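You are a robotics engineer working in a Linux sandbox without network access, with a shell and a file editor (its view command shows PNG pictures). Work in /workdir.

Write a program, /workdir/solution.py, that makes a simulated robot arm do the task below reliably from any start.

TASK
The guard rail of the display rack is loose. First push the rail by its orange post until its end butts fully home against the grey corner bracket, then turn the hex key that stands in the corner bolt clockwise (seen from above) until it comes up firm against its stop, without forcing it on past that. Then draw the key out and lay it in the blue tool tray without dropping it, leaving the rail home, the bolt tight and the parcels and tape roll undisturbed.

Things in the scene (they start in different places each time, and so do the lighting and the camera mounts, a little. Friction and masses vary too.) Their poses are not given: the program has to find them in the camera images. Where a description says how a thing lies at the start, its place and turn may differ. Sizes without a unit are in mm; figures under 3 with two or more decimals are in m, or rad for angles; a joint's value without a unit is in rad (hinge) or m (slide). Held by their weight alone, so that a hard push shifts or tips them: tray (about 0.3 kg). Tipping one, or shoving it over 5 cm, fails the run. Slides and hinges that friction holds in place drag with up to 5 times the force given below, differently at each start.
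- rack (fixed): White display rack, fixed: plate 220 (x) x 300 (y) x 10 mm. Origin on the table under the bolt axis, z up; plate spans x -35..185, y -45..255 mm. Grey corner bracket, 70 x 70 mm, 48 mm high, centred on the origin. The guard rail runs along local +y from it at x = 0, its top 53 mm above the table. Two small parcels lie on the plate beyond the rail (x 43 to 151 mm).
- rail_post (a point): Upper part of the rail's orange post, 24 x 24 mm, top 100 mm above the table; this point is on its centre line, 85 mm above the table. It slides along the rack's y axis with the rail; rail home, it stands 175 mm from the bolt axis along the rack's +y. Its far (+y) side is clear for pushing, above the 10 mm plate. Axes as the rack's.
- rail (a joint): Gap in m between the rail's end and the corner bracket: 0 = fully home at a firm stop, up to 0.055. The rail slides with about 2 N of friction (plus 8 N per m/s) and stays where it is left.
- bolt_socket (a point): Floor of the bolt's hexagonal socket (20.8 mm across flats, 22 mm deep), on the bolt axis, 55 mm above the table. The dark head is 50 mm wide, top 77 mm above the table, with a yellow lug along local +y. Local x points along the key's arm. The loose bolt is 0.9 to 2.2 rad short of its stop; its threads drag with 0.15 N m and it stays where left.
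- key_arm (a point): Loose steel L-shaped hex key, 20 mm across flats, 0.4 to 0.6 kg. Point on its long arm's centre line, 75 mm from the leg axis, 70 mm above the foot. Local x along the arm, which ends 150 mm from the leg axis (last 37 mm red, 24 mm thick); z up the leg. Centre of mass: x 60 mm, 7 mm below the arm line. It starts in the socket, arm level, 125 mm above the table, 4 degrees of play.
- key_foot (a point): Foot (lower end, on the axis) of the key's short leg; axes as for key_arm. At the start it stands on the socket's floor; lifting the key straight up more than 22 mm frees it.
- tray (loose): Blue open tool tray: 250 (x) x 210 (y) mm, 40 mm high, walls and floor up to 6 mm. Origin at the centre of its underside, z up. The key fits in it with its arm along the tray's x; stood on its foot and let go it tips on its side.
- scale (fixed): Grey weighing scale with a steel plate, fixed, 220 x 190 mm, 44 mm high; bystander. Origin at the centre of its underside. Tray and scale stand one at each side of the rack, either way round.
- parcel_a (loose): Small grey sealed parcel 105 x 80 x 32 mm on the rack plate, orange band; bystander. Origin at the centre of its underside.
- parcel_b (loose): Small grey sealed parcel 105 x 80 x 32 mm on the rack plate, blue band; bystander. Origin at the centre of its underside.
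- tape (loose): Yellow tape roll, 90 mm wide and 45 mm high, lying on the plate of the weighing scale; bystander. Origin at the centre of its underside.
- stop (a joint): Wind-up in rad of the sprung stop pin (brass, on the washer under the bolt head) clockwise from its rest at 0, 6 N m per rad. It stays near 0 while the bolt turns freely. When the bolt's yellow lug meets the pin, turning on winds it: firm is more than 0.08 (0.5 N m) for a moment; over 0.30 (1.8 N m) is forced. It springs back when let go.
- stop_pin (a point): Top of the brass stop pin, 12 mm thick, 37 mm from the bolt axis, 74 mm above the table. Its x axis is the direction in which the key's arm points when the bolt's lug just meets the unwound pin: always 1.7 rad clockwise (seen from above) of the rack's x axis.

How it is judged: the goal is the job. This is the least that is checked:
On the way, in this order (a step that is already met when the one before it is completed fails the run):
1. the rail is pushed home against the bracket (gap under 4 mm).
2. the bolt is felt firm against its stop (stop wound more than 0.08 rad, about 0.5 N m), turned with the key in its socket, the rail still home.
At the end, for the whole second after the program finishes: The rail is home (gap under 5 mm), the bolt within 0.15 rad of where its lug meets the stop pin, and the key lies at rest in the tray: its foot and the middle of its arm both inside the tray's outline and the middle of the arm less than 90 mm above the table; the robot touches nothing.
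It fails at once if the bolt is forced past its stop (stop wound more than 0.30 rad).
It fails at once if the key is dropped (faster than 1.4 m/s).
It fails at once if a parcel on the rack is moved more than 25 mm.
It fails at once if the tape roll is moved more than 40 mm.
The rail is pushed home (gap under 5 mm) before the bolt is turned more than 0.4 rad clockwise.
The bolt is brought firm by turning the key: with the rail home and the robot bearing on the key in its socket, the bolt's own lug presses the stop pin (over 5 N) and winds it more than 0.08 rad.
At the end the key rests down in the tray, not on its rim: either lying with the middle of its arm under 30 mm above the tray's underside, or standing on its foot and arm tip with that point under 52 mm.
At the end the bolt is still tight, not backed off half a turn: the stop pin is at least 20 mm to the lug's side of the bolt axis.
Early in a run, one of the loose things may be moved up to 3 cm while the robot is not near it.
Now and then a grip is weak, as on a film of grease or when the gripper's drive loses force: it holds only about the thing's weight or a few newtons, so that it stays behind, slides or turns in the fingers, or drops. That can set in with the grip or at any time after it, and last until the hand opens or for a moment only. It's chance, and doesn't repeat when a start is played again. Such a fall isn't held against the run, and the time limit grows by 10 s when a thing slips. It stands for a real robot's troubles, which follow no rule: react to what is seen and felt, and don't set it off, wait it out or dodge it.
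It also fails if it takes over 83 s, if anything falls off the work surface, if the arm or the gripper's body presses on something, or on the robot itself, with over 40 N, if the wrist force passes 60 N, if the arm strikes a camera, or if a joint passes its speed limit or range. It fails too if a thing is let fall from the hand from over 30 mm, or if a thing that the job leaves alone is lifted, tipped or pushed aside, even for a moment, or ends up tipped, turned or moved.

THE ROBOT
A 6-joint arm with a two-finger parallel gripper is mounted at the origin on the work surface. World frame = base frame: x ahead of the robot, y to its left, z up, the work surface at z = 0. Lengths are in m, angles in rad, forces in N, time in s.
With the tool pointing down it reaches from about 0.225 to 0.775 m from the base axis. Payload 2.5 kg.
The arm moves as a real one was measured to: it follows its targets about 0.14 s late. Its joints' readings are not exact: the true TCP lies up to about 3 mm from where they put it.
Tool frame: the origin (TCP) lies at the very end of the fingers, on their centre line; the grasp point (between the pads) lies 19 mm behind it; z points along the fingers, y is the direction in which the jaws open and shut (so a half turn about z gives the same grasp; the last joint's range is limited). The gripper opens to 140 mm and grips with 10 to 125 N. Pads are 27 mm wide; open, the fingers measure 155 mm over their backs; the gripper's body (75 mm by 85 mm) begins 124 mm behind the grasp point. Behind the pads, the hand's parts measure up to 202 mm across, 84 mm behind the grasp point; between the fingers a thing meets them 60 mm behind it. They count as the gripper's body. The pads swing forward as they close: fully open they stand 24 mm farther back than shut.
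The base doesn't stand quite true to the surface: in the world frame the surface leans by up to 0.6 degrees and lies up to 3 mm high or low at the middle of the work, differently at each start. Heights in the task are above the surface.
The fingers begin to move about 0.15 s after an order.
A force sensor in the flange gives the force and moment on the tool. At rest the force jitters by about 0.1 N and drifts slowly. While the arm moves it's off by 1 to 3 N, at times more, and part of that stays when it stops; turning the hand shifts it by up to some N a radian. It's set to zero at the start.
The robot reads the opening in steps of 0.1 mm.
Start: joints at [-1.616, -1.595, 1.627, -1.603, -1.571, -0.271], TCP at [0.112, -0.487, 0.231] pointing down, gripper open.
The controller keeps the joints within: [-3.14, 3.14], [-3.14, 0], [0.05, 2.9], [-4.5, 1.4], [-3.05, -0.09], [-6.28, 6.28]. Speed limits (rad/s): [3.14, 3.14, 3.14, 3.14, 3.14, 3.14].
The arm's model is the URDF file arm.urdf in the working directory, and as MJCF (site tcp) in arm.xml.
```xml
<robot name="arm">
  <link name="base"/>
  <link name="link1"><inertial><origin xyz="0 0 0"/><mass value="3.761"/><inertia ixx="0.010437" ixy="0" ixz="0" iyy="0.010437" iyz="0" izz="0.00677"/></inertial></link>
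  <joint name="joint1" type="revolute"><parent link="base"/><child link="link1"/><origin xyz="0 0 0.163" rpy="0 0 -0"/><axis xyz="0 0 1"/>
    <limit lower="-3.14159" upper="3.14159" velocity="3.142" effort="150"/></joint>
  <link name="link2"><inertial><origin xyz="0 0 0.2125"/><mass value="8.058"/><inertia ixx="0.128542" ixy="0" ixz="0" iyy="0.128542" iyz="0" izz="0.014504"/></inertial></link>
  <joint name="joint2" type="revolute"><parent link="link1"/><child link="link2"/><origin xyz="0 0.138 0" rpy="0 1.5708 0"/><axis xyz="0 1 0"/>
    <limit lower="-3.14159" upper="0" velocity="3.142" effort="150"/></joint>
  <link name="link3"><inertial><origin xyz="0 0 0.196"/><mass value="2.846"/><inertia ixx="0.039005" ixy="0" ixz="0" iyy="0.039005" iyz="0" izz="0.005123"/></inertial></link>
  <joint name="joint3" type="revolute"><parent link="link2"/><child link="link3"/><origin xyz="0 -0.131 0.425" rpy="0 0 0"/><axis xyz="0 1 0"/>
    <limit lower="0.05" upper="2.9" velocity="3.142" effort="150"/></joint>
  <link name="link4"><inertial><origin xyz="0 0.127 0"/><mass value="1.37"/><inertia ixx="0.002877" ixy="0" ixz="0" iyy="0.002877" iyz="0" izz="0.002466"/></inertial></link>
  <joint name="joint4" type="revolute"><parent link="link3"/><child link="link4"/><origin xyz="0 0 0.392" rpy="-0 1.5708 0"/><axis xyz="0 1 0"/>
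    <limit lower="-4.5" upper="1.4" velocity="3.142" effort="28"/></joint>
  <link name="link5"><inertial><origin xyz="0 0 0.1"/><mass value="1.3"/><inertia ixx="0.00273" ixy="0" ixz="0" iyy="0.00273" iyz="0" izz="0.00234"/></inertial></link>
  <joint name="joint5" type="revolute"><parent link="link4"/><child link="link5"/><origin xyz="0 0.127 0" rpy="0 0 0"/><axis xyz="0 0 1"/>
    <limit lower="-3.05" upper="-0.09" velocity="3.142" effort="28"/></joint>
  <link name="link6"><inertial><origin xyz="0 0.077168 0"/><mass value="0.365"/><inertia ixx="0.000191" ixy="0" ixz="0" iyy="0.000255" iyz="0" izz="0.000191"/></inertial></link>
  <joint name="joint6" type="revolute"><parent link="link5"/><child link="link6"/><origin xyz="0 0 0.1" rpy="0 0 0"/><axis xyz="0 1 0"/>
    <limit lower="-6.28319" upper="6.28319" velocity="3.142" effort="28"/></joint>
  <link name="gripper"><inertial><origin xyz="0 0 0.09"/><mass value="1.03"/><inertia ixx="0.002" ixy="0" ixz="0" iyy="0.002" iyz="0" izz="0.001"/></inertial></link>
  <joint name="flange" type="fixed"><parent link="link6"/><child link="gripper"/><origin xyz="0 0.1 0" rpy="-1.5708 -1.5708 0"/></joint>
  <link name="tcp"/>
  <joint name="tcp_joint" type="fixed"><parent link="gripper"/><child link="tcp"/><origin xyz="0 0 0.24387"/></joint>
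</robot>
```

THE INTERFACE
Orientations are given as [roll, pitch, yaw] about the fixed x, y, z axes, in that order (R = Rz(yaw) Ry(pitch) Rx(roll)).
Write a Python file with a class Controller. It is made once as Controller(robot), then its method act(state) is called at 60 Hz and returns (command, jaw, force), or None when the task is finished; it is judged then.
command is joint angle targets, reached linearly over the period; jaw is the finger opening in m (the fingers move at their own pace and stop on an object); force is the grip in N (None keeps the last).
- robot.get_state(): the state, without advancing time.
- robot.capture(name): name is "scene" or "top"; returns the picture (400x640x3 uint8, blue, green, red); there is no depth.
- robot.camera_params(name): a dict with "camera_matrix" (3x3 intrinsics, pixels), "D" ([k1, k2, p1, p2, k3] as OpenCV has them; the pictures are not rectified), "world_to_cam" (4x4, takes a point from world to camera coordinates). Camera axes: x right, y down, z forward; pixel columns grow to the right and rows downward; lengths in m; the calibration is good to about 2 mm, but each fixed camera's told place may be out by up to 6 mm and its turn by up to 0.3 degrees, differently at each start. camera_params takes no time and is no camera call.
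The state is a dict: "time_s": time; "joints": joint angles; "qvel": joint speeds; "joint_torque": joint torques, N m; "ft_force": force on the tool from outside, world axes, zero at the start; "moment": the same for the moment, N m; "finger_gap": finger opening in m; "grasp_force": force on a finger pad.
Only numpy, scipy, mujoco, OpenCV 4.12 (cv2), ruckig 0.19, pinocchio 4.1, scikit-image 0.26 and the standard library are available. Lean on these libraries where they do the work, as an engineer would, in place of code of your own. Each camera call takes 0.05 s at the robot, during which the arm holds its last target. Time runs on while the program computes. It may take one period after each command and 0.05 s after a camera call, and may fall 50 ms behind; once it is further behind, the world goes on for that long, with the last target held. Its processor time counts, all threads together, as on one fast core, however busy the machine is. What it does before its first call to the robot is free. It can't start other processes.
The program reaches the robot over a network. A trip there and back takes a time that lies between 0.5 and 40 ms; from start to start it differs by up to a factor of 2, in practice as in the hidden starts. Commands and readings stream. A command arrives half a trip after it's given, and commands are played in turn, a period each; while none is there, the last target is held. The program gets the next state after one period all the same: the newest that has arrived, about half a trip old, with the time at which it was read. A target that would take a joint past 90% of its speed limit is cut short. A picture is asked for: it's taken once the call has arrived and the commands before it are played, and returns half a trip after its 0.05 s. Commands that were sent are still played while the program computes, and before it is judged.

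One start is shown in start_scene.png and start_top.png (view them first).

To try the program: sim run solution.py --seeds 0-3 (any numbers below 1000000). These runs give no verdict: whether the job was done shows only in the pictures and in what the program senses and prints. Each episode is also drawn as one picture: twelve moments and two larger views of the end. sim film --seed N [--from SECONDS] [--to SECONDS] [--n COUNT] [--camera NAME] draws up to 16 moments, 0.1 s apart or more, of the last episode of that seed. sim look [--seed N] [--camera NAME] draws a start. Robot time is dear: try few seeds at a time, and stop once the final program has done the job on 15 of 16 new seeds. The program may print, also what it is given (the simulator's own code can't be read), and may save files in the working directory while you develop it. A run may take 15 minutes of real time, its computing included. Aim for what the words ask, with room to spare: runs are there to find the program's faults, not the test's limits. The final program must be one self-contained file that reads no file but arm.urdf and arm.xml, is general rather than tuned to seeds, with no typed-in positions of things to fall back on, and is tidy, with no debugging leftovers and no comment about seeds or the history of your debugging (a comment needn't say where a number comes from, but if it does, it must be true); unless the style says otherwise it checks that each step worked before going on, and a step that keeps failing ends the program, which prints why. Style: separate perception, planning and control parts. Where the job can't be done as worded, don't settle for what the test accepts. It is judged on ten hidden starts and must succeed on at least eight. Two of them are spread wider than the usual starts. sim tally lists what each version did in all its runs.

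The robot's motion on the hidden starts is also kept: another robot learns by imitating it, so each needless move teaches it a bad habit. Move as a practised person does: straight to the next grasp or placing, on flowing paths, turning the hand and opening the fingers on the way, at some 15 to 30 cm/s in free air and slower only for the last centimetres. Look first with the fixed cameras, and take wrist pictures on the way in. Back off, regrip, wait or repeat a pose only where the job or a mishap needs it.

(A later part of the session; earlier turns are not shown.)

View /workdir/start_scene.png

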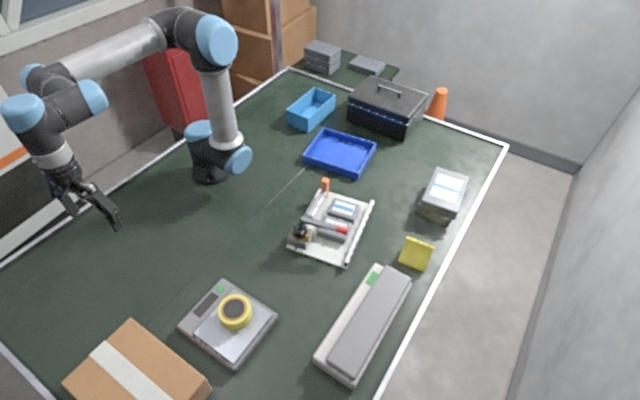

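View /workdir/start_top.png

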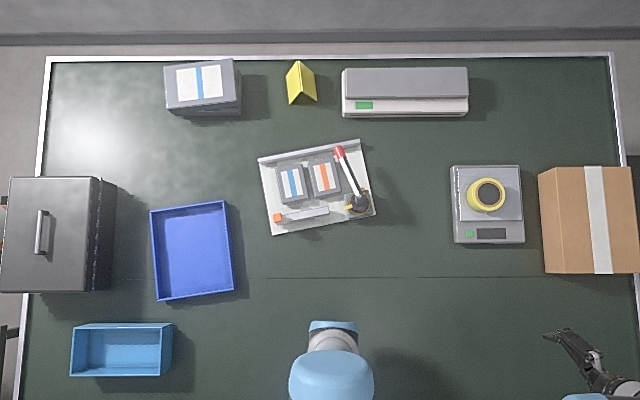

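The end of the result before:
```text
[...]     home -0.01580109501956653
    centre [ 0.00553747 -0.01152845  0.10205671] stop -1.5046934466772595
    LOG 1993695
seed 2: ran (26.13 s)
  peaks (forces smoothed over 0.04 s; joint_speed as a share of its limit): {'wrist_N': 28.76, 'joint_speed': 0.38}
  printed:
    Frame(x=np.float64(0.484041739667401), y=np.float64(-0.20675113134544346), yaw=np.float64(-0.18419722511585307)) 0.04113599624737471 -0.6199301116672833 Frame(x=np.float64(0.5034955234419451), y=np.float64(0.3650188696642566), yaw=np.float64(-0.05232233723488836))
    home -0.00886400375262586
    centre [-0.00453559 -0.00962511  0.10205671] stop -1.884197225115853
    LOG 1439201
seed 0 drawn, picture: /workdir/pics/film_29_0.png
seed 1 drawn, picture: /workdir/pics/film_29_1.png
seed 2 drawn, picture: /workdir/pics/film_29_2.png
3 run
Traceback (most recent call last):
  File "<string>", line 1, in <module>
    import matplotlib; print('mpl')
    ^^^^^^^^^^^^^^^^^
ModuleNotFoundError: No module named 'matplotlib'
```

View /workdir/pics/film_29_0.png

View /workdir/pics/film_29_1.png

```bash
cd /workdir; cat > pl.py <<'E'
import pickle,sys,cv2,numpy as np
def plot(f,out,t0=0,t1=1e9):
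    L=[l for l in pickle.load(open(f,'rb')) if t0<=l[1]<=t1]
    t=np.array([l[1] for l in L]); C=np.array([l[2] for l in L]);P=np.array([l[3] for l in L]);F=np.array([l[4] for l in L]);M=np.array([l[5] for l in L])
    yaw=P[:,3]
    def hand(V): return np.c_[V[:,0]*np.cos(yaw)+V[:,1]*np.sin(yaw),-V[:,0]*np.sin(yaw)+V[:,1]*np.cos(yaw),V[:,2]]
    Fh=hand(F);Mh=hand(M)
    pan=[('F hand',Fh),('M hand',Mh),('Mz, bolt torque',np.c_[M[:,2],M[:,2]+.066*Fh[:,1]]),('cmd-meas mm',(C-P)[:,:3]*1e3),('gap mm, grasp N',np.array([[min(l[6]*1e3,100),l[7]] for l in L])),('z mm',P[:,2:3]*1e3)]
    W,H=1800,250; im=np.full((H*len(pan),W,3),255,np.uint8); X=(60+(t-t[0])/(t[-1]-t[0])*(W-70))
    for i,(n,Y) in enumerate(pan):
        if i==3: Y=np.clip(Y,-8,8)
        lo,hi=Y.min(),Y.max(); y=lambda v:i*H+H-12-(v-lo)/(hi-lo+1e-9)*(H-30)
        st=10**np.floor(np.log10((hi-lo)/2+1e-9)); st*=2 if (hi-lo)/st>10 else 1
        for v in np.arange(np.ceil(lo/st)*st,hi,st):
            cv2.line(im,(60,int(y(v))),(W,int(y(v))),(225,)*3);cv2.putText(im,'%.3g'%round(v,5),(2,int(y(v))+4),0,.4,(0,0,0))
        for j in range(Y.shape[1]): cv2.polylines(im,[np.int32(np.c_[X,y(Y[:,j])])],False,[(0,0,220),(0,150,0),(220,0,0)][j],1,16)
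        cv2.putText(im,n,(70,i*H+14),0,.5,(0,0,0))
    for k in range(len(L)):
        if k==0 or L[k][0]!=L[k-1][0]: cv2.line(im,(int(X[k]),0),(int(X[k]),im.shape[0]),(150,)*3);cv2.putText(im,'%s %.1f'%(L[k][0][:9],t[k]),(int(X[k]),30+14*(k%3)),0,.45,(0,0,0))
    cv2.imwrite(out,im)
if __name__=='__main__': plot(sys.argv[1],sys.argv[2],*map(float,sys.argv[3:]))
E
python pl.py logs/1993695.pkl pics/p1.png; python pl.py logs/1439201.pkl pics/p2.png
```

View /workdir/pics/p1.png

View /workdir/pics/p2.png

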